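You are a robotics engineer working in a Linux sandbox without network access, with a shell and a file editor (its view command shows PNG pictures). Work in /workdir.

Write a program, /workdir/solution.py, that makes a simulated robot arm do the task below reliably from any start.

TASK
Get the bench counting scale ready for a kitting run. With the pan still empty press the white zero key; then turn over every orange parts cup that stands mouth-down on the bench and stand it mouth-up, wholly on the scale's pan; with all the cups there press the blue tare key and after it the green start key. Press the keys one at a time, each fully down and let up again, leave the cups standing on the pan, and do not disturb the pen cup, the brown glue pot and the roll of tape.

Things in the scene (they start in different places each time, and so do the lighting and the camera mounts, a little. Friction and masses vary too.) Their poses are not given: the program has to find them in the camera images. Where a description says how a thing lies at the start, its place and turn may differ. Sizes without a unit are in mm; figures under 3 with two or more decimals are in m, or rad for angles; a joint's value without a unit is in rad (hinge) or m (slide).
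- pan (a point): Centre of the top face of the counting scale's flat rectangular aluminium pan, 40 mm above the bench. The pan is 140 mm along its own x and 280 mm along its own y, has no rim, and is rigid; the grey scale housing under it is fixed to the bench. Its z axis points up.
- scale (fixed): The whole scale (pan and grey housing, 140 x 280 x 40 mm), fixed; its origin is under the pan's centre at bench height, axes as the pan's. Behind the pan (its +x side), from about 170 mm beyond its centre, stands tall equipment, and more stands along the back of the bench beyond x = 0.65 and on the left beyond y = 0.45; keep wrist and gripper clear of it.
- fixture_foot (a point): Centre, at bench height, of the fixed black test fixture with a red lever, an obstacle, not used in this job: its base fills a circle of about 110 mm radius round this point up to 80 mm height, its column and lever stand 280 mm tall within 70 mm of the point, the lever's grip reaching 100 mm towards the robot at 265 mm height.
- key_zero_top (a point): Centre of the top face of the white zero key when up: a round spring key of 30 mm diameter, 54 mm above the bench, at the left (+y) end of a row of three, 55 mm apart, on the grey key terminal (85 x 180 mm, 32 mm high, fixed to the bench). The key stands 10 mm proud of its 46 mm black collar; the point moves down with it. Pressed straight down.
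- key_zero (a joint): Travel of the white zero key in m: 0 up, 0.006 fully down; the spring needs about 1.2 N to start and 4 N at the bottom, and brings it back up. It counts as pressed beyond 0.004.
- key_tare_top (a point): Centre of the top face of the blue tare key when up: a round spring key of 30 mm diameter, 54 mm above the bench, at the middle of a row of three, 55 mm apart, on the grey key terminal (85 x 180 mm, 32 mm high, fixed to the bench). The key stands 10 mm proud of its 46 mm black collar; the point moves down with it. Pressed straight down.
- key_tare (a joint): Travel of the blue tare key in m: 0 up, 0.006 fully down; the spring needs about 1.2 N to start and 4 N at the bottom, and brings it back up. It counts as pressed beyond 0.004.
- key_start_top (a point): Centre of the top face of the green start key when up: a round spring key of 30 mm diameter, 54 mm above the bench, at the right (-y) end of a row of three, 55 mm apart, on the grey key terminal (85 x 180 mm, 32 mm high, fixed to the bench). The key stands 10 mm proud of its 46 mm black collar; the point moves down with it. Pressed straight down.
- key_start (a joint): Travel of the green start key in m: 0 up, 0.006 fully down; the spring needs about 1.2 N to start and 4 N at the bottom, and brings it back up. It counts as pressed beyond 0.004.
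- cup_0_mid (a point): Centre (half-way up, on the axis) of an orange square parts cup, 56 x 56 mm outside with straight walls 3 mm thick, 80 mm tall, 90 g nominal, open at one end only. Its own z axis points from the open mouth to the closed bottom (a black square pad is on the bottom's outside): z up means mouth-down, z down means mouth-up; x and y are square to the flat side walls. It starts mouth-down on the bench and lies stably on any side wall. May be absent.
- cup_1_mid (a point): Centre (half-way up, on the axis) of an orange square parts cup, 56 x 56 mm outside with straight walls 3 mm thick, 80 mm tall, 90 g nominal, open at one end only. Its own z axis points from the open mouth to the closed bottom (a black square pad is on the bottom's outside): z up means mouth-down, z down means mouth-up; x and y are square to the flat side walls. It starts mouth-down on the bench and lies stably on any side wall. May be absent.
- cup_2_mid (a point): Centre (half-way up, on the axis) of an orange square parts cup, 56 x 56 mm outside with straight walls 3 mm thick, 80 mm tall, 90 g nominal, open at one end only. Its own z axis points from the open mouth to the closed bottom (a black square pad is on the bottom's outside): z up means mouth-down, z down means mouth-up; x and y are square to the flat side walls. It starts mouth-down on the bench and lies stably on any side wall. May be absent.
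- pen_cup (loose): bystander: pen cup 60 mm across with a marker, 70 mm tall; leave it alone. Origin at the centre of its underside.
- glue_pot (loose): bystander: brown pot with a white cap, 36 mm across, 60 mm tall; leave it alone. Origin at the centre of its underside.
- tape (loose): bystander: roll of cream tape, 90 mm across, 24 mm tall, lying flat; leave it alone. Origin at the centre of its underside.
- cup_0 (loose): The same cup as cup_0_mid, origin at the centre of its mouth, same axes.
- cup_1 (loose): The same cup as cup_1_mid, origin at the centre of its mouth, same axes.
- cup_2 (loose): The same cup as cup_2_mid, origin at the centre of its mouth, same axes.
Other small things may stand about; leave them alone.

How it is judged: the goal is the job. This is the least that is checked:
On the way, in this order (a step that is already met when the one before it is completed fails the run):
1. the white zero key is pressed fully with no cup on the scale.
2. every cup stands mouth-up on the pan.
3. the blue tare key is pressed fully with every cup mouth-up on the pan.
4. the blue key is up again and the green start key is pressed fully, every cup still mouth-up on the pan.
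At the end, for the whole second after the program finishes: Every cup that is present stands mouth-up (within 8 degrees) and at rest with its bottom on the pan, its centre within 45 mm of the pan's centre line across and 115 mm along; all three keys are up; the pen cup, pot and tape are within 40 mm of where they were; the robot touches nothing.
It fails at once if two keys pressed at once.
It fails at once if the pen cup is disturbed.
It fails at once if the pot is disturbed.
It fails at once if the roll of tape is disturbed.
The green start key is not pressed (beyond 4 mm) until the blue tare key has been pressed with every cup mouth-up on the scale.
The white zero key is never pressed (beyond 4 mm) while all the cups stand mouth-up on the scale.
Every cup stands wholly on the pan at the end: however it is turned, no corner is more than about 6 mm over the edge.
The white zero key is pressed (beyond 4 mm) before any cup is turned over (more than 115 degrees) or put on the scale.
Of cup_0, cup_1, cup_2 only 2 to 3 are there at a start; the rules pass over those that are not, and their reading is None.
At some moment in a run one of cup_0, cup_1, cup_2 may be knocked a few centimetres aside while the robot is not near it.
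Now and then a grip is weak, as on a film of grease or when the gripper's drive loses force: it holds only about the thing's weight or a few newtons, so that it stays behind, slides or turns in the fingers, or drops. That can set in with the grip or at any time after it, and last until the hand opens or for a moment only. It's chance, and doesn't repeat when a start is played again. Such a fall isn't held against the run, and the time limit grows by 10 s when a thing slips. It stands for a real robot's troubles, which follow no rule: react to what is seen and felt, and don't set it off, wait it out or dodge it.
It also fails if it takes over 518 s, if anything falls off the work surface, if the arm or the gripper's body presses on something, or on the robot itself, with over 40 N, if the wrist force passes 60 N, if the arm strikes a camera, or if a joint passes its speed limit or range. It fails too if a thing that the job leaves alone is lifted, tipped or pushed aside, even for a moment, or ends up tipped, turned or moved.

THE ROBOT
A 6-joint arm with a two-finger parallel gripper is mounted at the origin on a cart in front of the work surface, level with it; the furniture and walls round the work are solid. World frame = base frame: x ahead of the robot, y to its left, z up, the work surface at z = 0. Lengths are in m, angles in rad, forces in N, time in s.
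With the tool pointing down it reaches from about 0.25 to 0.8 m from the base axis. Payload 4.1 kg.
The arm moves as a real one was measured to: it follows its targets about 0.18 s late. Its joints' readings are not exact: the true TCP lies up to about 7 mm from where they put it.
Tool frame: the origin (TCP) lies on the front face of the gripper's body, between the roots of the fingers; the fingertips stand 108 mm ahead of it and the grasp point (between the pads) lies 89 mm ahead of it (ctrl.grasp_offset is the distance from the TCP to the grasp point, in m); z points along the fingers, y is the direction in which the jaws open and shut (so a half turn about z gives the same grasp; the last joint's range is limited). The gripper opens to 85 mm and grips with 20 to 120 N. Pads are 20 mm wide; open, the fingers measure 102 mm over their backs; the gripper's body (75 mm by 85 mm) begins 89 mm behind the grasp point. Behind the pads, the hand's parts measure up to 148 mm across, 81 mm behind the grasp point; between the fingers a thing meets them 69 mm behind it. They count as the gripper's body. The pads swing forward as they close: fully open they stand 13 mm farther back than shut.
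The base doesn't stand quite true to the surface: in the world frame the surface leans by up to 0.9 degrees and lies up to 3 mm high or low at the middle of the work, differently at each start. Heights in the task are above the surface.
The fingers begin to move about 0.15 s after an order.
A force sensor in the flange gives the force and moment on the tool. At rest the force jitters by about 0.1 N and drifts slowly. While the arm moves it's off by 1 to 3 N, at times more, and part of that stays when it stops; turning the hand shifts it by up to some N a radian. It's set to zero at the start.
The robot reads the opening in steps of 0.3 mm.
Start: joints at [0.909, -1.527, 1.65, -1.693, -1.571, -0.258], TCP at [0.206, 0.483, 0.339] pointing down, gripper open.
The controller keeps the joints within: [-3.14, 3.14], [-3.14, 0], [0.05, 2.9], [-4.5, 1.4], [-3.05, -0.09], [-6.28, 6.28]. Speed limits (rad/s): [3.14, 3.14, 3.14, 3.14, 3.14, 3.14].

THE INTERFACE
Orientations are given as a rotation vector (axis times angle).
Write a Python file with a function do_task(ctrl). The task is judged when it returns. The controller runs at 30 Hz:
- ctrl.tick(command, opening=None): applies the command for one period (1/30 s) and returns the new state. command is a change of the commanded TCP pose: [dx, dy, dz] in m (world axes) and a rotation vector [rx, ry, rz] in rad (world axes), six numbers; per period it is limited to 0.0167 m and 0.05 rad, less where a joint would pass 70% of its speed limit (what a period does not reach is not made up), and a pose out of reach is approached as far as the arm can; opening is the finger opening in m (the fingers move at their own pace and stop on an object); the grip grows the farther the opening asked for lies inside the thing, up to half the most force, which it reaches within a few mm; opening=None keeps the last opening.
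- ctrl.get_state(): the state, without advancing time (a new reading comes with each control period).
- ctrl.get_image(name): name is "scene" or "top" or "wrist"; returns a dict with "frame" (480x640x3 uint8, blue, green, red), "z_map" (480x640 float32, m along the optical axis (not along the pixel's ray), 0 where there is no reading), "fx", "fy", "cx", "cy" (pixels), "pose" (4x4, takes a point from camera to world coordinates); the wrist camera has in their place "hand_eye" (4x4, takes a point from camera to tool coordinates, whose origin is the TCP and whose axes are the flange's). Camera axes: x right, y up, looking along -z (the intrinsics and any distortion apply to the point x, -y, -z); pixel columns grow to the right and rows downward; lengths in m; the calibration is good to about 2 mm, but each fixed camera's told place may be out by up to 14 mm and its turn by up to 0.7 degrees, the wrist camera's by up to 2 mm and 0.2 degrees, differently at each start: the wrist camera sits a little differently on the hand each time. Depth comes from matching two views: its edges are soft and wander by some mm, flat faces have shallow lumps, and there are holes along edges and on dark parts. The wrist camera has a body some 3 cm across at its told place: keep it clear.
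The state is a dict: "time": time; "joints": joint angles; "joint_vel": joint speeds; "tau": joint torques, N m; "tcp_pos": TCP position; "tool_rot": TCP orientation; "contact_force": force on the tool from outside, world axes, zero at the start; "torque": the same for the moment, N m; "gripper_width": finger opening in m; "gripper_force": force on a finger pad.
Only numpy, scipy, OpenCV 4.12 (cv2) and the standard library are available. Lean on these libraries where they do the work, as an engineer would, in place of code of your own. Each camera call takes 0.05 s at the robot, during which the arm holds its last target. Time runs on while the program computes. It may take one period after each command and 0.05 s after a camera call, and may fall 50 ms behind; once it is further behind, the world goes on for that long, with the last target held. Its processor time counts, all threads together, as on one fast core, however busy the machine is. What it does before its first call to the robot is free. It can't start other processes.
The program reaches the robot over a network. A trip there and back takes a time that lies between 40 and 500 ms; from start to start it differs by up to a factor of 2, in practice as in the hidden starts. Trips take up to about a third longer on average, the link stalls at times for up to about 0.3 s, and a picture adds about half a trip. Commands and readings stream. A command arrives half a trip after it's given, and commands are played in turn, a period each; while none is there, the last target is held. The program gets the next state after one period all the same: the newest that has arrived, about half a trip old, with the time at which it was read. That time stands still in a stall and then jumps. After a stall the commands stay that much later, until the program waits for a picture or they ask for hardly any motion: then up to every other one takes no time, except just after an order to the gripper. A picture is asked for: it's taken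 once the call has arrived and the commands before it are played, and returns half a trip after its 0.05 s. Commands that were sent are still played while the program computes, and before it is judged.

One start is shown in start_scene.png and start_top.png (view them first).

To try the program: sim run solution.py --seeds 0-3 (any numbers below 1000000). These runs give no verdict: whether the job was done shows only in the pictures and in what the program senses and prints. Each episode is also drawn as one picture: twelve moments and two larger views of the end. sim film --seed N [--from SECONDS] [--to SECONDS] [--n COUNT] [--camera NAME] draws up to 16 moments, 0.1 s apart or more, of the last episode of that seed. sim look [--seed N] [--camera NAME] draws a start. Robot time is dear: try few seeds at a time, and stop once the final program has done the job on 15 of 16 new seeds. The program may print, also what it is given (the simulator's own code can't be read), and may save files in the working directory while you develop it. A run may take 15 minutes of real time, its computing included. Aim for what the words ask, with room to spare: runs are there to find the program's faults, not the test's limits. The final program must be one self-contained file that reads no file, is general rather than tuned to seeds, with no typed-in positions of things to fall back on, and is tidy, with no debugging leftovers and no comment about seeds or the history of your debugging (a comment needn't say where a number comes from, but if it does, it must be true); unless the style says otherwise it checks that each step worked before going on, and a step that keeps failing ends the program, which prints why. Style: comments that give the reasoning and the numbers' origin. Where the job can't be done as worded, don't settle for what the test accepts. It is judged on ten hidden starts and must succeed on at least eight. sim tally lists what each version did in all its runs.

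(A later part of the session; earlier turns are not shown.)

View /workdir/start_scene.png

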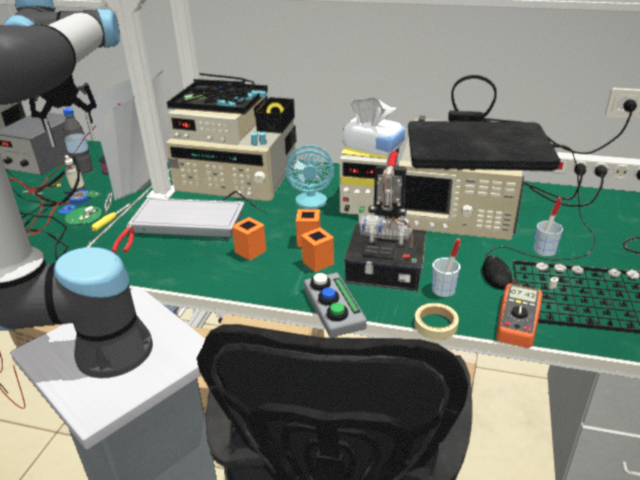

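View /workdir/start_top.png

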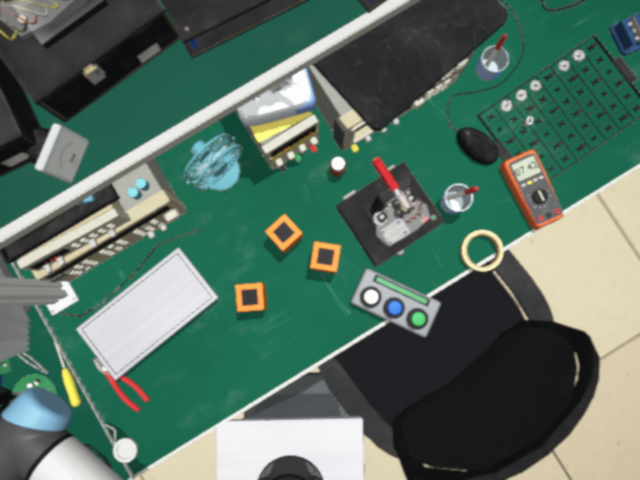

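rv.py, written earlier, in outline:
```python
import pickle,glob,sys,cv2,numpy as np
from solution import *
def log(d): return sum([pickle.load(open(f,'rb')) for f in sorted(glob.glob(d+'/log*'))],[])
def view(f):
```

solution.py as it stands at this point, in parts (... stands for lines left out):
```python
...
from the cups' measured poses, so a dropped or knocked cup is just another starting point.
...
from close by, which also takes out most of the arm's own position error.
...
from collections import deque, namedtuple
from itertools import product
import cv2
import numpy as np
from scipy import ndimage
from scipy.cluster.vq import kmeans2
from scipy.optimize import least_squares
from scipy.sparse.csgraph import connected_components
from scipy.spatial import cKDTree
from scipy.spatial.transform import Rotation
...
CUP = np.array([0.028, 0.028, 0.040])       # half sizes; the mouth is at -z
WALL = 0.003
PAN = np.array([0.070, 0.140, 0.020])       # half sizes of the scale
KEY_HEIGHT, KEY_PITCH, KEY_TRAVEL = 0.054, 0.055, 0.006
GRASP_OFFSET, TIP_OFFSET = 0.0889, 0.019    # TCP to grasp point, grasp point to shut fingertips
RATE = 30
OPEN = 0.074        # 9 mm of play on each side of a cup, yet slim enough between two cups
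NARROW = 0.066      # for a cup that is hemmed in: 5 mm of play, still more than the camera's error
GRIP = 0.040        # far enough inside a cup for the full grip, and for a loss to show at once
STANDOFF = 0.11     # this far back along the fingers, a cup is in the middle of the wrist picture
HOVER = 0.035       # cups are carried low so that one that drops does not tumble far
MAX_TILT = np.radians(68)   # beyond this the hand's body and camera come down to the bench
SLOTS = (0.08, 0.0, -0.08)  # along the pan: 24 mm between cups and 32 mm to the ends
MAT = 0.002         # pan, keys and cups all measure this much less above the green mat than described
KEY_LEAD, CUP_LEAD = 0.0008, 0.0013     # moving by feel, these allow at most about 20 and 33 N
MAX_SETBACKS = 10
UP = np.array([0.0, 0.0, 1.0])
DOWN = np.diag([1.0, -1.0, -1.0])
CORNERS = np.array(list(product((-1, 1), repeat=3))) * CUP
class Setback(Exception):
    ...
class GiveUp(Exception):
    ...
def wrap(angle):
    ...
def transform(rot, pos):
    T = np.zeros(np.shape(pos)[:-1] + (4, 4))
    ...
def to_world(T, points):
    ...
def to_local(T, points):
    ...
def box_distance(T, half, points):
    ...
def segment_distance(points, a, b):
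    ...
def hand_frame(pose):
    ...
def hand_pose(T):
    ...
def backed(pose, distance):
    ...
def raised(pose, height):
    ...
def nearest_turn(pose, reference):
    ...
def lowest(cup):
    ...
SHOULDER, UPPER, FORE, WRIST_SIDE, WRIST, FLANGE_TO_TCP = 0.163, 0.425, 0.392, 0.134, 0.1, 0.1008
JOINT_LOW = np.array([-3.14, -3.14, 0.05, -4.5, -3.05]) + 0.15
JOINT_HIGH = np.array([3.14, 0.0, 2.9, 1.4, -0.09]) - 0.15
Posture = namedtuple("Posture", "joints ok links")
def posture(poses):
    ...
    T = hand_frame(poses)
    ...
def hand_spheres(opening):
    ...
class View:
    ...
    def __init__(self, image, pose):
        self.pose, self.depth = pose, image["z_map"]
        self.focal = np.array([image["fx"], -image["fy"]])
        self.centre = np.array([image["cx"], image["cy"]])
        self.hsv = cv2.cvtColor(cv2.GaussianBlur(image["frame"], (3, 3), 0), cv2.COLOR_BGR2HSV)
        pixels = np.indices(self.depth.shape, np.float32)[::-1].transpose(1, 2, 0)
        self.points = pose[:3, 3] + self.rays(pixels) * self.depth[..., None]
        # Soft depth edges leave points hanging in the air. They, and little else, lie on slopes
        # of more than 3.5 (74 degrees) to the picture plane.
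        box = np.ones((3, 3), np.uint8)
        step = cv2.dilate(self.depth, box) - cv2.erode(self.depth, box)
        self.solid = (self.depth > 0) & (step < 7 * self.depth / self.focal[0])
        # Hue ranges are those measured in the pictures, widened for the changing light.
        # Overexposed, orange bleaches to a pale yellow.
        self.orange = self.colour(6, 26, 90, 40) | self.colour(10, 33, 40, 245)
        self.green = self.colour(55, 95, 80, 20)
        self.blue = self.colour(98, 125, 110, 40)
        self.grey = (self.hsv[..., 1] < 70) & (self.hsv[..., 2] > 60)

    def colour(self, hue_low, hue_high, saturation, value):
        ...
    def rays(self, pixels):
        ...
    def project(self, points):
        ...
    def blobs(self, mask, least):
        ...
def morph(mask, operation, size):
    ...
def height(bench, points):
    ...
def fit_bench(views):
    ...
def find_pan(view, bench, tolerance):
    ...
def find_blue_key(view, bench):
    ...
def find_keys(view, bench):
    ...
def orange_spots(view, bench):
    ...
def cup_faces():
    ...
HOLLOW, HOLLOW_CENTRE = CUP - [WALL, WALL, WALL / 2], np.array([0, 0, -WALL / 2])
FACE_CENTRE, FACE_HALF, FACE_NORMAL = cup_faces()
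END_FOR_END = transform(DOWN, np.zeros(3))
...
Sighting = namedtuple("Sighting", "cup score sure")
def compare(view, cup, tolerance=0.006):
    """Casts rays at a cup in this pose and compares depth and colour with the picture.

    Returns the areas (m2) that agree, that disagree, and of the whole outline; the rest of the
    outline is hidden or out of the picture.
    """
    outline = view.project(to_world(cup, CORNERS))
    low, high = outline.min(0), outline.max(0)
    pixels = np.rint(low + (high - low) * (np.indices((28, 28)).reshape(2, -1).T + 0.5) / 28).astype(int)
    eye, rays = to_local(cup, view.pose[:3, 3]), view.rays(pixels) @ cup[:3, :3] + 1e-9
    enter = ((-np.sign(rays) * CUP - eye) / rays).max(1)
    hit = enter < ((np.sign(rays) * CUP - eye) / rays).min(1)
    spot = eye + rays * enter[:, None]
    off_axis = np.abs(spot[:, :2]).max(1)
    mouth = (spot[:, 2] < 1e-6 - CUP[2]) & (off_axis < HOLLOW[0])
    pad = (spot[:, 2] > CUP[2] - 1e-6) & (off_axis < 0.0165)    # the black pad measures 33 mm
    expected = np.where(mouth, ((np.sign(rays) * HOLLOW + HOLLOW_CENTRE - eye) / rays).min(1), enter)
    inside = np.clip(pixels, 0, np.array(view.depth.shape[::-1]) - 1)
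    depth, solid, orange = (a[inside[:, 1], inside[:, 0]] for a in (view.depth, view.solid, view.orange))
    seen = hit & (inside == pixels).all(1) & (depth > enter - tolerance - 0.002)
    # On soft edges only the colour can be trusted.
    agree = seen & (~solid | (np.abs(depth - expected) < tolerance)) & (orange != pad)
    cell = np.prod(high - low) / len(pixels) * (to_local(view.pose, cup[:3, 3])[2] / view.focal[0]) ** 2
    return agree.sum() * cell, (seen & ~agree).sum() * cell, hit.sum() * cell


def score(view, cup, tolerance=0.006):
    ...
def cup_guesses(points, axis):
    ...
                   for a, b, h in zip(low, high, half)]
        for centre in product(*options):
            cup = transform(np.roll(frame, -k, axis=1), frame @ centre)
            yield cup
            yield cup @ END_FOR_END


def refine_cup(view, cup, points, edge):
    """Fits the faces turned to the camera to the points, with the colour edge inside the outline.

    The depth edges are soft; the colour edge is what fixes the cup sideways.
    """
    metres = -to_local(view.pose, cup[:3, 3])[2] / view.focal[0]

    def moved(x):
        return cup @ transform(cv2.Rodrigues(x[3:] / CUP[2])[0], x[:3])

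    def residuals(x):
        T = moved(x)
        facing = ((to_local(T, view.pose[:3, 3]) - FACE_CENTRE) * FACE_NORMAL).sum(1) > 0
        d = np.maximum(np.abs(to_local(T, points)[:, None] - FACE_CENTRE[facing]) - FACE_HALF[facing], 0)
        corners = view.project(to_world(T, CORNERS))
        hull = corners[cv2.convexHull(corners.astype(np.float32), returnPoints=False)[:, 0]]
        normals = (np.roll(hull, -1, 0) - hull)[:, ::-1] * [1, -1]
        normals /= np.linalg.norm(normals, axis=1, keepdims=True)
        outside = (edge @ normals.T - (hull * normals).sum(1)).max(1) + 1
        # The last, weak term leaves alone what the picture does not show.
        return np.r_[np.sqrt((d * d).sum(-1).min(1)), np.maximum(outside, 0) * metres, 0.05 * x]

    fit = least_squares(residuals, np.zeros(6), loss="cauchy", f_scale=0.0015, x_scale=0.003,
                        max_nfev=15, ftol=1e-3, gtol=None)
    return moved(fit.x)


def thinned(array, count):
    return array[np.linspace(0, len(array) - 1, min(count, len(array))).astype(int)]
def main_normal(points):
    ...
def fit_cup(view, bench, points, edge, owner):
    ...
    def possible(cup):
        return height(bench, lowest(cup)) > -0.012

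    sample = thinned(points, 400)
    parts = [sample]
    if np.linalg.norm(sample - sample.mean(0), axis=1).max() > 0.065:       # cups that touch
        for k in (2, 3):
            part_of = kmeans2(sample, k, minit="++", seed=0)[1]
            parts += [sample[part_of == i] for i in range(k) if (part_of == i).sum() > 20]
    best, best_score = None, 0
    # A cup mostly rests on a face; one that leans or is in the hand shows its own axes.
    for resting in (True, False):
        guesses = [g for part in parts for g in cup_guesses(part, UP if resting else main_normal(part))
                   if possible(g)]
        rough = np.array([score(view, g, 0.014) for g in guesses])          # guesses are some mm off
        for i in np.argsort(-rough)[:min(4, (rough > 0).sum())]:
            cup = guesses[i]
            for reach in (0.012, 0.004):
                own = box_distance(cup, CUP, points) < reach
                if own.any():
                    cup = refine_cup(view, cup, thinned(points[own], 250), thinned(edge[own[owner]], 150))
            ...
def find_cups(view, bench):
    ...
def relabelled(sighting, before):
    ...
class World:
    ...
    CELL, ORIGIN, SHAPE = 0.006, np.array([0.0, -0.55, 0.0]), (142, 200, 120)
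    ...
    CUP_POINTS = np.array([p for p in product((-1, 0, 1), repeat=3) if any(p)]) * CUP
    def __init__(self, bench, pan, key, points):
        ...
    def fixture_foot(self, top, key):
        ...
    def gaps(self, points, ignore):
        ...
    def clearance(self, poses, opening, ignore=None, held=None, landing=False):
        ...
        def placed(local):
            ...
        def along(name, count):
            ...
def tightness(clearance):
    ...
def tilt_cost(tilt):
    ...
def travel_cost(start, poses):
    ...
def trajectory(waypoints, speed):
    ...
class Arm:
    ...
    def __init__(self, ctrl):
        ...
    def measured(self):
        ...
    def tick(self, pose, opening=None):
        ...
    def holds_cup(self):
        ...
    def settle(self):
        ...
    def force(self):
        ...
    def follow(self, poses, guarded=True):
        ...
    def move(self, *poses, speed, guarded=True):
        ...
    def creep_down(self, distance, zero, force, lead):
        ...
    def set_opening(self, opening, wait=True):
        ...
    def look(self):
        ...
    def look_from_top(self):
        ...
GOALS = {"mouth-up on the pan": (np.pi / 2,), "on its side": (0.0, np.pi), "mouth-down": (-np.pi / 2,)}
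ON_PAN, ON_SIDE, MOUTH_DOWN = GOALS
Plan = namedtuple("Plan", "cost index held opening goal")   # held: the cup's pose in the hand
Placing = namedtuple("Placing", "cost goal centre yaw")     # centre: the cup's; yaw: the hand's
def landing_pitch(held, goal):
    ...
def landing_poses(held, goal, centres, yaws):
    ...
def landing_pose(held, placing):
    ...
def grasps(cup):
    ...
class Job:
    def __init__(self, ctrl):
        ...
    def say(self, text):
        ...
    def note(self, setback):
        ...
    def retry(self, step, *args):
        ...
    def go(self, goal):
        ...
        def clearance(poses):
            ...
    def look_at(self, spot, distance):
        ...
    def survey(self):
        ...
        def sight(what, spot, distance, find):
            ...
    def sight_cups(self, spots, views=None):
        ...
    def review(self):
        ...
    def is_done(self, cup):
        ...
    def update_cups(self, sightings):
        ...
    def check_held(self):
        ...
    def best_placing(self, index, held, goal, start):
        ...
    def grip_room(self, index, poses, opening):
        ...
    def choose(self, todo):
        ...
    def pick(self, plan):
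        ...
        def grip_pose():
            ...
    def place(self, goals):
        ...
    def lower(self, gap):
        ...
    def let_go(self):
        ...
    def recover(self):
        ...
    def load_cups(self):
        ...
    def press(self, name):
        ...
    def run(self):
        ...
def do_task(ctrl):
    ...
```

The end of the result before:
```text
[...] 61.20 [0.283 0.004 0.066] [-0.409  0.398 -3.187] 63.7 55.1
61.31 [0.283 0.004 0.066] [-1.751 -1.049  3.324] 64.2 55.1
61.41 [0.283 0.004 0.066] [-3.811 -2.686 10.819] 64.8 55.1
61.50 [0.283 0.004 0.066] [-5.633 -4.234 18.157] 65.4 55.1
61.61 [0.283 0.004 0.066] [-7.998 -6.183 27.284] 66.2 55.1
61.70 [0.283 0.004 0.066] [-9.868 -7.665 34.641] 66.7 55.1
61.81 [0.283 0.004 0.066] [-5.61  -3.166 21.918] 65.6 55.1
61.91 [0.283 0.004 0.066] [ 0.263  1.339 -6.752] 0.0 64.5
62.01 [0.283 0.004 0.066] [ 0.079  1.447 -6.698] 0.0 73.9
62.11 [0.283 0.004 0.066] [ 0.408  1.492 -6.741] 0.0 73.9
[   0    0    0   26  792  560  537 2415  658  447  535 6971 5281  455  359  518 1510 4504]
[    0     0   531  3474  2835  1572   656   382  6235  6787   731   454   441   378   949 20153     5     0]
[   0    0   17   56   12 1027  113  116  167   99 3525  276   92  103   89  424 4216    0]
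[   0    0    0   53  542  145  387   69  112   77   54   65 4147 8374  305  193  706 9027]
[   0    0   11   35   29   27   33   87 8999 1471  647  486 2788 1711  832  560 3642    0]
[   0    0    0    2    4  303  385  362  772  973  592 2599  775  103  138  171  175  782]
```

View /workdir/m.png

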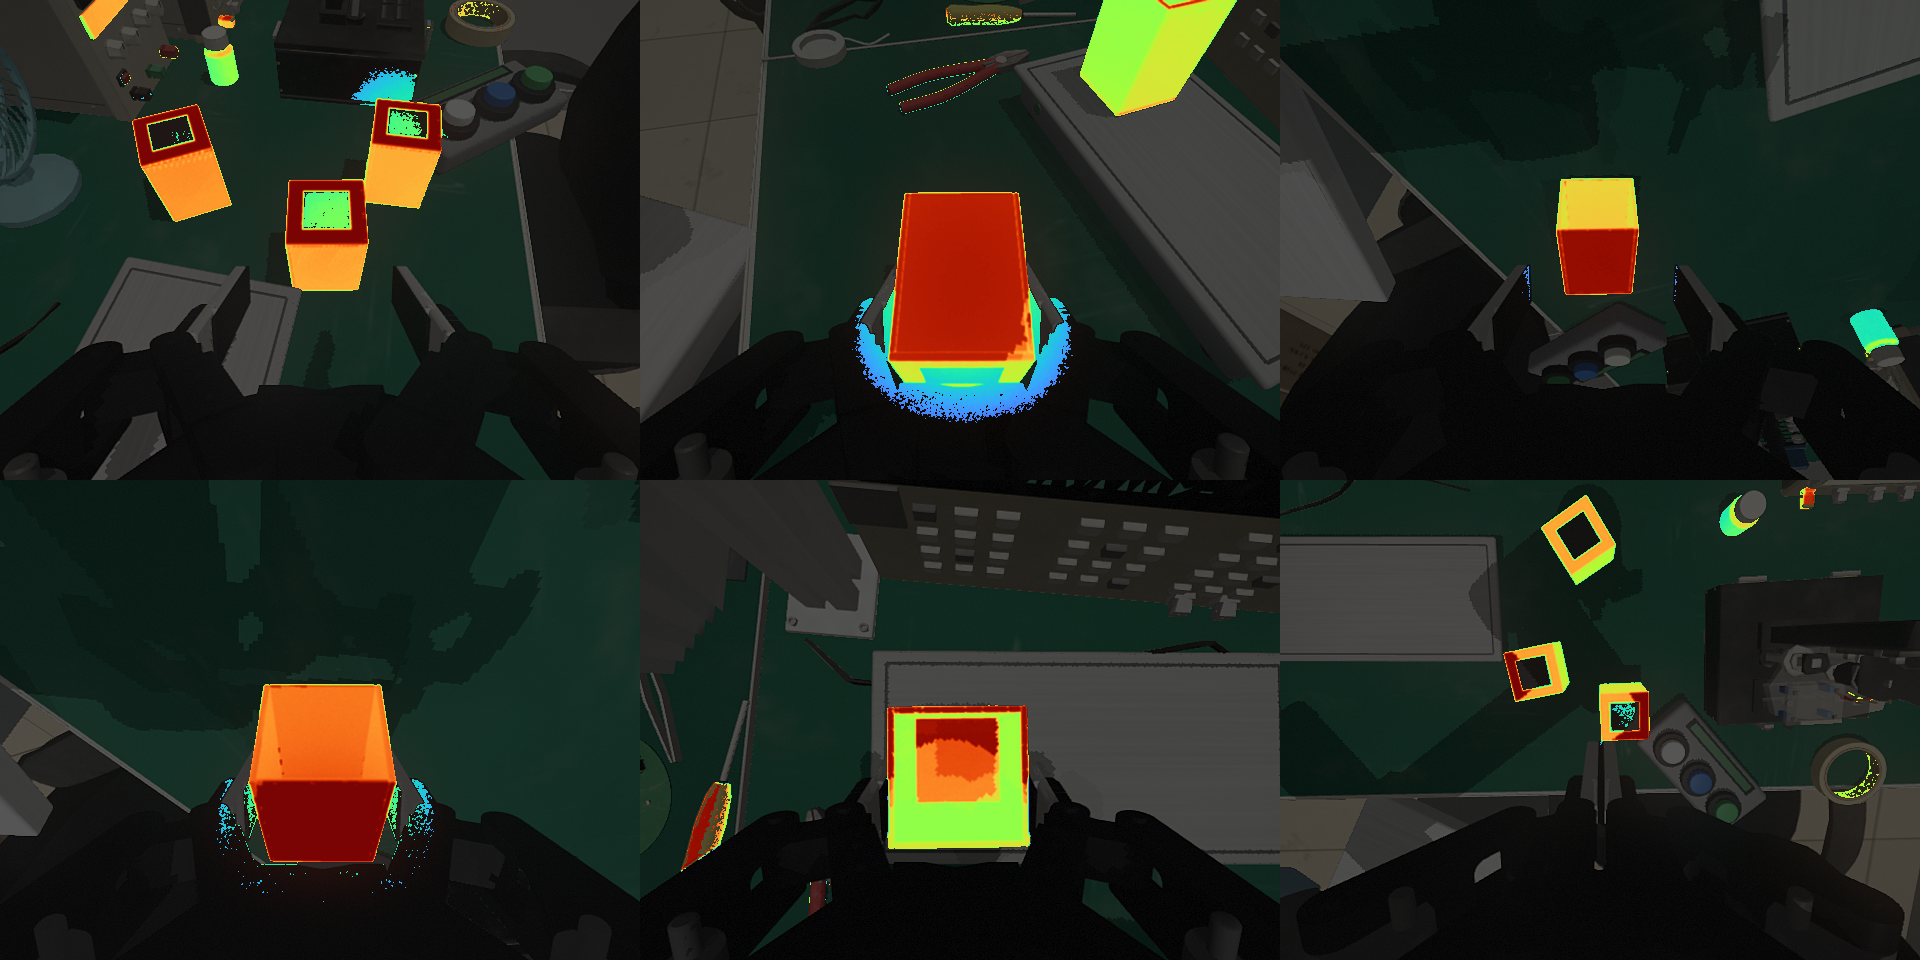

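```bash
cd /workdir; cat > bench.py <<'E'
from rv import *
import time,multiprocessing as mp
def one(d):
    bench=pickle.load(open(d+'/world.pk','rb'))[0]['bench'];R=[]
    for f in sorted(glob.glob(d+'/*.pkl')):
        n,im,s,v=view(f)
        if n!='wrist':continue
        t=time.process_time();c=find_cups(v,bench);t=time.process_time()-t
        Rm=Rotation.from_rotvec(s['tool_rot']).as_matrix();H=transform(Rm,s['tcp_pos']+GRASP_OFFSET*Rm[:,2]);held=None
        if .05<s['gripper_width']<.06:
            cc=[np.linalg.inv(H)@x.cup for x in c if np.linalg.norm(x.cup[:3,3]-H[:3,3])<.05];held=cc[0] if cc else 'MISS'
        R.append((f,t,[(x.cup,x.sure,compare(v,x.cup)) for x in c],held))
    return R
if __name__=='__main__':
    RR=mp.Pool(4).map(one,[d for d in sorted(glob.glob('d/r*')) if glob.glob(d+'/world.pk')]);A=sum(RR,[])
    r=np.array([c[2][1]/c[2][0] for a in A for c in a[2]]);print('n',len(A),len(r),'cpu',np.percentile([a[1] for a in A],[50,90,100]),'ratio',np.percentile(r,[50,90,99,100]),'unsure',sum(not c[1] for a in A for c in a[2]))
    sl=[]
    for a,b in zip(A,A[1:]):
        if isinstance(b[3],str):print('MISS',b[0])
        elif b[3] is not None and isinstance(a[3],np.ndarray):
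            h=relabelled(Sighting(b[3],0,True),a[3]);x=np.linalg.norm(to_world(h,CORNERS)-to_world(a[3],CORNERS),axis=1).max();sl.append(x*1e3)
            if x>.002:print(b[0],round(x*1e3,1),end='; ')
    print('\nslid',np.percentile(sl,[50,90,97]))
    for a in A:
        for c in a[2]:
            if c[2][1]/c[2][0]>.12 or (a[3] is None and .06<abs(c[0][2,2])<.997):print(a[0],c[0][:3,3],c[0][2,2].round(3),c[1],np.array(c[2])*1e3)
E
export OMP_NUM_THREADS=1 OPENBLAS_NUM_THREADS=1; python3 bench.py | head -12; python3 - <<'E'
exec(open('ed.py').read())
rep('''        self.orange = self.colour(6, 26, 90, 40) | self.colour(10, 33, 40, 245)
''','''        orange = self.colour(6, 26, 90, 40) | self.colour(10, 33, 40, 245)
        # A lit cup's glare tints black things nearby orange, but dimmer than its own shaded side.
        glare = cv2.dilate(self.hsv[..., 2] * orange, np.ones((121, 121), np.uint8))
        self.orange = orange & (self.hsv[..., 2] > 0.36 * glare)
''')
rep("(off_axis < 0.0165)    # the black pad measures 33 mm","(off_axis < 0.018)     # the black pad measures 33 mm")
rep("& (orange != pad)","& (orange | pad)")
rep("def refine_cup(view, cup, points, edge):","def refine_cup(view, cup, points, edge, reach):")
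rep('''    The depth edges are soft; the colour edge is what fixes the cup sideways.
''','''    The depth edges are soft; the colour edge is what fixes the cup sideways. Errors near the
    reach count as outliers.
''')
rep('''f_scale=0.0015, x_scale=0.003,
                        max_nfev=15, ftol=1e-3, gtol=None)''','''f_scale=reach / 3, x_scale=0.003,
                        max_nfev=20, ftol=2e-4, gtol=None)''')
rep("thinned(edge[own[owner]], 150))","thinned(edge[own[owner]], 200), reach)")
save()
E
python3 bench.py
```

```text
n 444 663 cpu [0.257 0.719 2.026] ratio [0.028 0.071 0.136 0.179] unsure 10
d/r1cf308/015.pkl 3.9; d/r1cf308/032.pkl 3.4; d/r24076081/019.pkl 2.9; d/r24076081/020.pkl 2.5; d/r24076123/009.pkl 3.9; d/r5429c1/020.pkl 3.0; d/r5429c1/021.pkl 3.8; d/r5429c1/022.pkl 6.1; d/r5cc45d/020.pkl 3.3; d/r7a6066/022.pkl 97.9; d/r7a6066/038.pkl 2.9; d/r7a6066/039.pkl 2.7; d/r7a6066/040.pkl 2.2; d/rd9802d/022.pkl 98.2; d/re20e0d/014.pkl 35.6; 
slid [0.559 1.599 3.867]
d/r16db26/005.pkl [ 0.431 -0.087  0.037] 1.0 True [4.035 0.723 5.071]
d/r16db26/006.pkl [ 0.431 -0.088  0.037] 1.0 True [4.125 0.675 5.211]
d/r16db26/007.pkl [ 0.428 -0.088  0.037] 1.0 True [3.29 0.48 4.37]
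d/r16db26/010.pkl [ 0.428 -0.091  0.036] 1.0 True [5.237 0.714 6.253]
d/r16db26/012.pkl [ 0.428 -0.091  0.036] 1.0 True [5.334 0.722 6.257]
d/r1cf308/013.pkl [0.366 0.016 0.028] -0.004 True [5.033 0.696 5.897]
d/r23494620/028.pkl [0.435 0.201 0.08 ] -1.0 True [3.456 0.436 4.116]
d/r7a6066/007.pkl [0.452 0.022 0.038] 1.0 True [5.094 0.651 5.987]
d/r7a6066/039.pkl [0.43  0.292 0.085] -1.0 True [2.749 0.44  5.981]
n 444 689 cpu [0.247 0.743 1.897] ratio [0.018 0.061 0.119 0.161] unsure 6
d/r1cf308/015.pkl 3.8; d/r1cf308/032.pkl 3.3; d/r24076123/009.pkl 4.1; d/r5429c1/020.pkl 3.0; d/r5429c1/021.pkl 3.7; d/r5429c1/022.pkl 6.1; d/r5cc45d/020.pkl 3.3; d/re20e0d/014.pkl 35.4; 
slid [0.459 1.176 3.497]
d/r1cf308/013.pkl [0.366 0.016 0.028] -0.004 True [5.016 0.713 5.897]
d/r23494620/022.pkl [0.361 0.362 0.053] -0.0 True [2.886 0.464 7.016]
d/r5cc45d/023.pkl [0.384 0.316 0.067] 0.005 True [3.195 0.505 7.92 ]
d/r7a6066/039.pkl [0.43  0.292 0.085] -1.0 True [2.749 0.44  5.981]
d/re20e0d/047.pkl [0.46  0.206 0.077] -0.999 True [4.009 0.523 4.769]
d/re20e0d/050.pkl [0.46  0.206 0.077] -1.0 True [3.928 0.612 4.706]
```

```bash
cd /workdir; export OMP_NUM_THREADS=1; cat > t8.py <<'E'
from rv import *
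import solution
ls=solution.least_squares
def l2(f,x,**k):
    r=ls(f,x,**k);c=lambda x:0.5*(k['f_scale']**2*np.log1p((f(x)/k['f_scale'])**2)).sum()*1e6
    print(' nfev',r.nfev,r.status,r.x*1e3,round(c(x)),round(c(r.x)),[round(c(r.x+[0,0,d,0,0,0])) for d in(-.006,-.003,-.001,.001,.003,.006)],[round(c(r.x+[0,0,0,0,0,d])) for d in(-.002,-.001,.001,.002)]);return r
solution.least_squares=l2
ims=[]
for f in ['d/r1cf308/013.pkl','d/r5429c1/022.pkl','d/r7a6066/039.pkl']:
    n,im,s,v=view(f);print(f);c=find_cups(v,np.array([0,0,-.002]));a=im['frame'].copy();a[v.orange&~v.solid]=(255,0,0);draw(a,v,c);ims.append(cv2.resize(a[130:430,170:470],None,fx=2,fy=2))
cv2.imwrite('m.png',np.hstack(ims))
E
python3 t8.py
```

View /workdir/m.png

```text
d/r1cf308/013.pkl
 nfev 7 2 [-4.393  4.602 -3.269  0.255 -0.417 -1.016] 1435 63 [760, 291, 87, 80, 195, 422] [120, 76, 76, 113]
 nfev 3 2 [-0.01   0.021  0.008 -0.017  0.01  -0.011] 50 50 [262, 156, 68, 63, 121, 186] [89, 59, 59, 82]
 nfev 6 2 [-2.43   2.294 -2.214 -0.218 -0.72   0.004] 613 47 [404, 154, 57, 59, 167, 467] [102, 62, 63, 111]
 nfev 3 2 [-0.006  0.008 -0.044 -0.02  -0.023 -0.002] 39 39 [156, 92, 46, 48, 116, 224] [76, 50, 51, 82]
 nfev 6 2 [-2.467 -2.066  2.161  0.183  0.973 -0.064] 730 151 [480, 230, 158, 157, 230, 450] [215, 167, 165, 205]
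 nfev 5 2 [ 0.009 -0.155  0.211 -0.265 -0.117  0.039] 72 70 [223, 124, 75, 75, 109, 165] [111, 81, 80, 107]
 nfev 5 2 [ 1.512  0.003 -1.705 -2.358  0.441 -0.955] 959 485 [3297, 1422, 597, 571, 1012, 1631] [516, 493, 494, 523]
 nfev 7 2 [ 0.515 -1.878 -0.405  1.115 -0.364  0.361] 142 94 [950, 537, 172, 148, 315, 447] [113, 100, 101, 122]
 nfev 7 2 [ 1.637 -8.543 -1.074 -3.521  0.628 -0.073] 2378 1876 [3932, 2489, 1948, 1940, 2303, 2871] [1906, 1885, 1884, 1908]
 nfev 7 2 [ 0.51  -3.726 -1.209  2.119 -0.454 -1.772] 276 150 [950, 553, 217, 202, 363, 488] [163, 153, 155, 169]
 nfev 6 2 [ 2.31  -2.167 -1.886  0.214 -0.013  0.249] 555 47 [403, 153, 57, 59, 170, 476] [102, 62, 63, 111]
 nfev 3 2 [ 0.006 -0.008 -0.044  0.02   0.023 -0.002] 39 39 [156, 92, 46, 48, 116, 224] [76, 50, 51, 82]
 nfev 5 2 [ 2.35   1.952  1.941 -0.188 -0.231 -0.286] 644 151 [479, 227, 157, 159, 236, 457] [213, 166, 165, 206]
 nfev 5 2 [-0.014  0.145  0.115  0.267  0.109  0.02 ] 72 70 [222, 124, 75, 75, 109, 165] [111, 81, 80, 107]
 nfev 8 2 [ 1.37   0.437 -1.751 -1.615  0.572 -0.796] 895 449 [3277, 1393, 561, 534, 966, 1591] [484, 458, 458, 487]
 nfev 7 2 [ 0.538 -1.79  -0.406  0.964 -0.295  0.057] 132 87 [951, 536, 169, 142, 309, 442] [106, 93, 94, 114]
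 nfev 8 2 [ 1.414 -8.027 -1.065 -2.789  0.894 -0.002] 2323 1878 [3934, 2493, 1951, 1942, 2302, 2869] [1907, 1886, 1887, 1913]
 nfev 7 2 [ 0.537 -3.717 -1.206  2.118 -0.477 -1.827] 277 150 [950, 553, 217, 202, 363, 488] [163, 153, 155, 169]
 nfev 6 2 [ 0.079 -1.873 -6.103  0.894 -0.15  -1.442] 127 81 [81, 81, 81, 81, 83, 93] [128, 94, 93, 126]
 nfev 3 2 [-0.027 -0.041 -0.705 -0.047 -0.004  0.076] 62 62 [62, 62, 62, 62, 63, 71] [87, 69, 68, 88]
 nfev 4 2 [ 0.113 -1.695 -0.037  0.877 -0.149 -1.443] 112 81 [81, 81, 81, 81, 81, 81] [127, 94, 92, 125]
 nfev 3 2 [-0.026 -0.047  0.    -0.036 -0.004  0.077] 62 62 [62, 62, 62, 62, 62, 62] [87, 69, 68, 87]
 nfev 10 2 [0.079 1.875 6.041 0.904 0.15  1.441] 130 81 [98, 83, 81, 81, 81, 81] [126, 93, 94, 128]
 nfev 3 2 [-0.027  0.04   0.763 -0.057  0.004 -0.075] 62 62 [74, 63, 62, 62, 62, 62] [88, 68, 69, 87]
 nfev 4 2 [0.113 1.695 0.037 0.877 0.149 1.443] 112 81 [81, 81, 81, 81, 81, 81] [125, 92, 94, 127]
 nfev 3 2 [-0.026  0.047 -0.    -0.036  0.004 -0.077] 62 62 [62, 62, 62, 62, 62, 62] [87, 68, 69, 87]
 nfev 8 2 [ 1.158 -0.199 -6.261  0.006  0.903 -0.111] 98 81 [81, 81, 81, 81, 83, 92] [128, 94, 93, 126]
 nfev 3 2 [ 0.04  -0.027 -0.635  0.004 -0.049  0.076] 62 62 [62, 62, 62, 62, 63, 71] [87, 69, 68, 88]
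 nfev 4 2 [ 0.981 -0.198 -0.02   0.007  0.883 -0.112] 89 81 [81, 81, 81, 81, 81, 81] [127, 94, 92, 125]
 nfev 3 2 [ 0.047 -0.026  0.     0.004 -0.035  0.077] 62 62 [62, 62, 62, 62, 62, 62] [87, 69, 68, 87]
 nfev 10 2 [ 1.158  0.199  6.261  0.006 -0.903  0.111] 104 81 [97, 83, 81, 81, 81, 81] [126, 93, 94, 128]
 nfev 3 2 [ 0.041  0.027  0.635  0.004  0.049 -0.076] 62 62 [74, 63, 62, 62, 62, 62] [88, 68, 69, 87]
 nfev 4 2 [ 0.981  0.198  0.02   0.007 -0.883  0.112] 89 81 [81, 81, 81, 81, 81, 81] [125, 92, 94, 127]
 nfev 3 2 [ 0.047  0.026 -0.     0.004  0.035 -0.077] 62 62 [62, 62, 62, 62, 62, 62] [87, 68, 69, 87]
d/r5429c1/022.pkl
 nfev 5 2 [-0.882  0.135  0.37  -0.227  0.38   3.667] 72 52 [2318, 879, 160, 157, 802, 1855] [54, 53, 53, 54]
 nfev 3 2 [-0.004  0.023 -0.007 -0.001 -0.023  0.105] 42 42 [671, 387, 109, 107, 357, 567] [43, 43, 43, 44]
 nfev 4 2 [-0.011 -2.92   0.03  -0.414  0.    -0.154] 854 80 [81, 81, 80, 80, 81, 81] [134, 94, 93, 130]
 nfev 3 2 [ 0.     0.012 -0.    -0.048 -0.    -0.056] 49 49 [49, 49, 49, 49, 49, 49] [82, 58, 57, 79]
 nfev 4 2 [-0.011  2.92  -0.03  -0.414 -0.     0.154] 854 80 [81, 81, 80, 80, 81, 81] [130, 93, 94, 134]
 nfev 3 2 [ 0.    -0.012  0.    -0.048 -0.     0.056] 49 49 [49, 49, 49, 49, 49, 49] [79, 57, 58, 82]
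 nfev 5 2 [-2.979  0.031 -0.003 -0.    -0.154 -0.414] 839 80 [81, 80, 80, 81, 96, 182] [135, 95, 94, 132]
 nfev 4 2 [-0.011  0.    -0.315  0.058 -0.056 -0.048] 49 49 [49, 49, 49, 49, 55, 82] [83, 58, 58, 81]
 nfev 5 2 [-0.572  0.218  0.456 -0.146  0.036  3.667] 77 52 [2318, 879, 160, 157, 802, 1856] [54, 53, 53, 54]
 nfev 3 2 [-0.004  0.023 -0.007 -0.001 -0.023  0.106] 42 42 [671, 387, 109, 107, 357, 567] [43, 43, 43, 44]
 nfev 4 2 [-0.004 -3.021  0.006 -0.075  0.    -0.057] 898 80 [81, 80, 80, 80, 80, 81] [134, 94, 93, 130]
 nfev 3 2 [ 0.     0.012 -0.    -0.048 -0.    -0.056] 49 49 [49, 49, 49, 49, 49, 49] [82, 58, 57, 79]
 nfev 4 2 [-0.004  3.021 -0.006 -0.075 -0.     0.057] 898 80 [81, 80, 80, 80, 80, 81] [130, 93, 94, 134]
 nfev 3 2 [ 0.    -0.012  0.    -0.048 -0.     0.056] 49 49 [49, 49, 49, 49, 49, 49] [79, 57, 58, 82]
 nfev 5 2 [-3.043  0.006  0.003 -0.    -0.057 -0.075] 881 80 [81, 80, 80, 81, 95, 180] [136, 95, 94, 131]
 nfev 3 2 [-0.01   0.    -0.    -0.    -0.056 -0.048] 49 49 [49, 49, 49, 49, 57, 85] [83, 58, 58, 81]
d/r7a6066/039.pkl
 nfev 5 2 [ 1.209 -0.171  0.387  0.014  0.061  0.085] 162 41 [561, 225, 65, 64, 240, 775] [104, 57, 55, 102]
 nfev 3 2 [-0.004  0.054 -0.    -0.089  0.009 -0.033] 34 34 [186, 112, 49, 49, 132, 309] [80, 47, 44, 78]
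 nfev 5 2 [ 0.825 -0.213 -3.348 -0.34  -0.733 -0.11 ] 927 128 [2447, 969, 236, 234, 813, 1688] [154, 135, 135, 153]
 nfev 3 2 [ 0.366 -0.023 -0.09   0.036 -0.067 -0.267] 48 47 [693, 403, 118, 115, 344, 521] [58, 51, 51, 57]
 nfev 6 2 [ 0.507 -0.186 -4.932  0.808  0.317 -0.756] 85 51 [52, 51, 51, 51, 54, 71] [115, 67, 66, 106]
 nfev 3 2 [-0.006  0.03  -0.795  0.008  0.039 -0.049] 41 41 [41, 41, 41, 41, 42, 49] [84, 52, 51, 75]
 nfev 8 2 [ 3.575 -4.551  1.395 -6.619 -0.442  0.953] 1024 112 [236, 136, 115, 111, 119, 133] [158, 134, 134, 197]
 nfev 4 2 [ 0.039  0.733  0.106  1.523  0.121 -0.143] 46 44 [89, 55, 45, 44, 46, 46] [87, 56, 55, 83]
 nfev 6 2 [-0.71  -0.171 -5.481  2.93  -0.353  1.142] 2851 2782 [2785, 2783, 2783, 2783, 2791, 2840] [2847, 2799, 2799, 2837]
 nfev 5 2 [-0.252 -1.087  0.004  0.018  0.608  0.654] 670 663 [663, 663, 663, 663, 663, 665] [691, 671, 671, 692]
 nfev 4 2 [ 0.037 -0.022 -2.901  0.114 -0.106 -0.083] 783 128 [2448, 969, 236, 234, 813, 1688] [154, 135, 135, 153]
 nfev 3 2 [-0.378  0.034 -0.09  -0.037  0.064 -0.291] 48 47 [693, 403, 118, 115, 344, 521] [58, 51, 51, 57]
 nfev 6 2 [ 0.496 -0.697 -5.112  0.804  0.098  0.089] 89 51 [52, 51, 51, 51, 54, 70] [115, 67, 66, 106]
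 nfev 3 2 [-0.006  0.03  -0.768  0.009  0.039 -0.05 ] 41 41 [41, 41, 41, 41, 42, 49] [84, 52, 51, 75]
 nfev 7 2 [ 2.967 -5.128  1.223 -6.581 -0.146  0.13 ] 856 112 [236, 136, 115, 111, 119, 133] [160, 134, 134, 196]
 nfev 5 2 [ 0.039  0.697  0.129  1.47   0.121 -0.138] 46 44 [88, 55, 45, 44, 46, 46] [87, 56, 55, 83]
 nfev 10 2 [ 2.952  5.071 -3.581 -6.982  0.015 -0.022] 887 114 [136, 120, 115, 115, 125, 169] [200, 138, 137, 148]
 nfev 6 2 [ 0.043 -0.807 -0.037  1.824  0.021  0.142] 49 46 [46, 46, 46, 46, 48, 65] [84, 56, 58, 89]
 nfev 11 2 [  0.107   1.971 -18.241  -3.705   0.737   0.252] 293 80 [82, 80, 80, 80, 81, 87] [129, 92, 92, 129]
 nfev 3 2 [-0.006  0.028 -0.682  0.102  0.078 -0.019] 59 59 [59, 59, 59, 59, 61, 67] [90, 67, 67, 85]
 nfev 17 2 [  3.728  10.833 -41.815  14.434  -3.644   0.158] 3592 2793 [3199, 3089, 2797, 2796, 2828, 2967] [2941, 2917, 2797, 2822]
 nfev 18 2 [  7.371   3.051  29.915  -7.807 -57.42   14.4  ] 704 75 [561, 343, 124, 124, 356, 639] [94, 79, 79, 91]
 nfev 12 2 [ 0.107 -1.971 18.241 -3.705 -0.737 -0.252] 301 80 [87, 81, 80, 80, 80, 82] [129, 92, 92, 129]
 nfev 3 2 [-0.006 -0.028  0.682  0.102 -0.078  0.019] 59 59 [67, 61, 59, 59, 59, 59] [85, 67, 67, 90]
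 nfev 12 2 [  3.461  -8.154   9.868 -16.682  -0.885  -0.424] 1143 99 [144, 109, 100, 100, 103, 122] [154, 113, 115, 161]
 nfev 6 2 [ 0.059  1.378 -0.4    1.187 -0.034  0.129] 67 67 [102, 75, 67, 67, 67, 67] [94, 74, 74, 95]
 nfev 11 2 [  0.032   2.037 -18.876  -3.71   -0.244   0.099] 316 80 [81, 80, 80, 80, 81, 86] [130, 92, 92, 129]
 nfev 3 2 [-0.006  0.027 -0.697  0.107  0.078 -0.019] 59 59 [59, 59, 59, 59, 61, 67] [90, 67, 67, 85]
 nfev 17 2 [ -3.312  -8.879 -37.459 -14.678   4.06    0.741] 3610 2794 [3212, 2823, 2798, 2798, 2833, 2968] [2930, 2913, 2804, 2835]
 nfev 19 2 [-2.223 -0.95  26.823  5.598 56.131 16.22 ] 691 68 [590, 351, 119, 120, 364, 646] [82, 72, 71, 81]
 nfev 10 2 [ 0.032 -2.358 17.982 -4.359  0.22  -0.117] 324 80 [86, 81, 80, 80, 80, 82] [128, 92, 92, 129]
 nfev 3 2 [-0.004 -0.005  0.657  0.144 -0.083  0.015] 59 59 [68, 61, 59, 59, 59, 59] [89, 67, 67, 89]
 nfev 11 2 [  3.191  -7.818   8.958 -16.34    0.064  -0.113] 1144 99 [142, 109, 100, 100, 102, 117] [154, 113, 114, 159]
 nfev 6 2 [ 0.06   0.858 -0.216  0.67  -0.034  0.13 ] 67 67 [102, 75, 67, 67, 67, 67] [94, 74, 74, 95]
 nfev 5 2 [ 2.297  0.025 -3.361  0.648 -1.01   0.491] 793 78 [81, 78, 78, 78, 80, 93] [165, 99, 97, 156]
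 nfev 3 2 [ 0.044 -0.029 -0.423  0.072  0.065  0.036] 60 60 [60, 60, 60, 60, 61, 67] [115, 74, 73, 109]
 nfev 13 2 [ 39.592  -0.653   9.896  -0.393 -62.444  -0.637] 2699 86 [589, 207, 97, 87, 86, 86] [111, 93, 92, 108]
 nfev 4 2 [ 0.225 -0.024 -0.143 -0.031 -0.314  0.035] 63 63 [687, 387, 120, 117, 317, 477] [86, 70, 69, 83]
 nfev 6 2 [ 0.    -0.341 -2.432  0.177  0.07   0.276] 4133 4129 [4129, 4129, 4129, 4130, 4133, 4159] [4136, 4131, 4130, 4134]
 nfev 6 2 [ 0.004  0.58  -2.415 -0.56   0.211  0.107] 868 867 [867, 867, 867, 867, 868, 872] [868, 868, 868, 868]
 nfev 6 2 [ 2.297 -0.027  3.363  0.647  1.01  -0.49 ] 738 78 [88, 80, 78, 78, 78, 81] [156, 97, 99, 165]
 nfev 3 2 [ 0.044  0.031  0.421  0.073 -0.065 -0.036] 60 60 [64, 61, 60, 60, 60, 60] [109, 73, 74, 115]
 nfev 6 2 [ 3.087 -0.341 -4.248  0.637  0.314 -0.099] 768 78 [78, 78, 78, 78, 79, 91] [167, 100, 97, 157]
 nfev 3 2 [ 0.045 -0.031 -0.445  0.074  0.066  0.036] 60 60 [60, 60, 60, 60, 61, 67] [115, 74, 73, 109]
 nfev 15 2 [ 40.197  -0.125  11.231   0.031 -63.857  -0.148] 2702 86 [598, 213, 98, 87, 86, 86] [112, 93, 92, 110]
 nfev 3 2 [ 0.209 -0.006 -0.11  -0.033 -0.232 -0.003] 63 63 [687, 387, 120, 117, 317, 477] [86, 70, 69, 83]
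 nfev 8 2 [ 0.014 -0.479 -4.508  0.1   -0.314 -0.309] 4133 4128 [4128, 4128, 4128, 4129, 4131, 4138] [4135, 4130, 4129, 4132]
 nfev 5 2 [-0.001  0.499 -0.35  -0.267  0.015  0.131] 868 867 [867, 867, 867, 867, 868, 872] [868, 868, 868, 869]
 nfev 6 2 [ 3.087  0.34   4.247  0.635 -0.314  0.099] 726 78 [84, 79, 78, 78, 78, 78] [157, 97, 100, 167]
 nfev 3 2 [ 0.045  0.033  0.446  0.076 -0.066 -0.037] 60 60 [64, 61, 60, 60, 60, 60] [109, 73, 74, 115]
```

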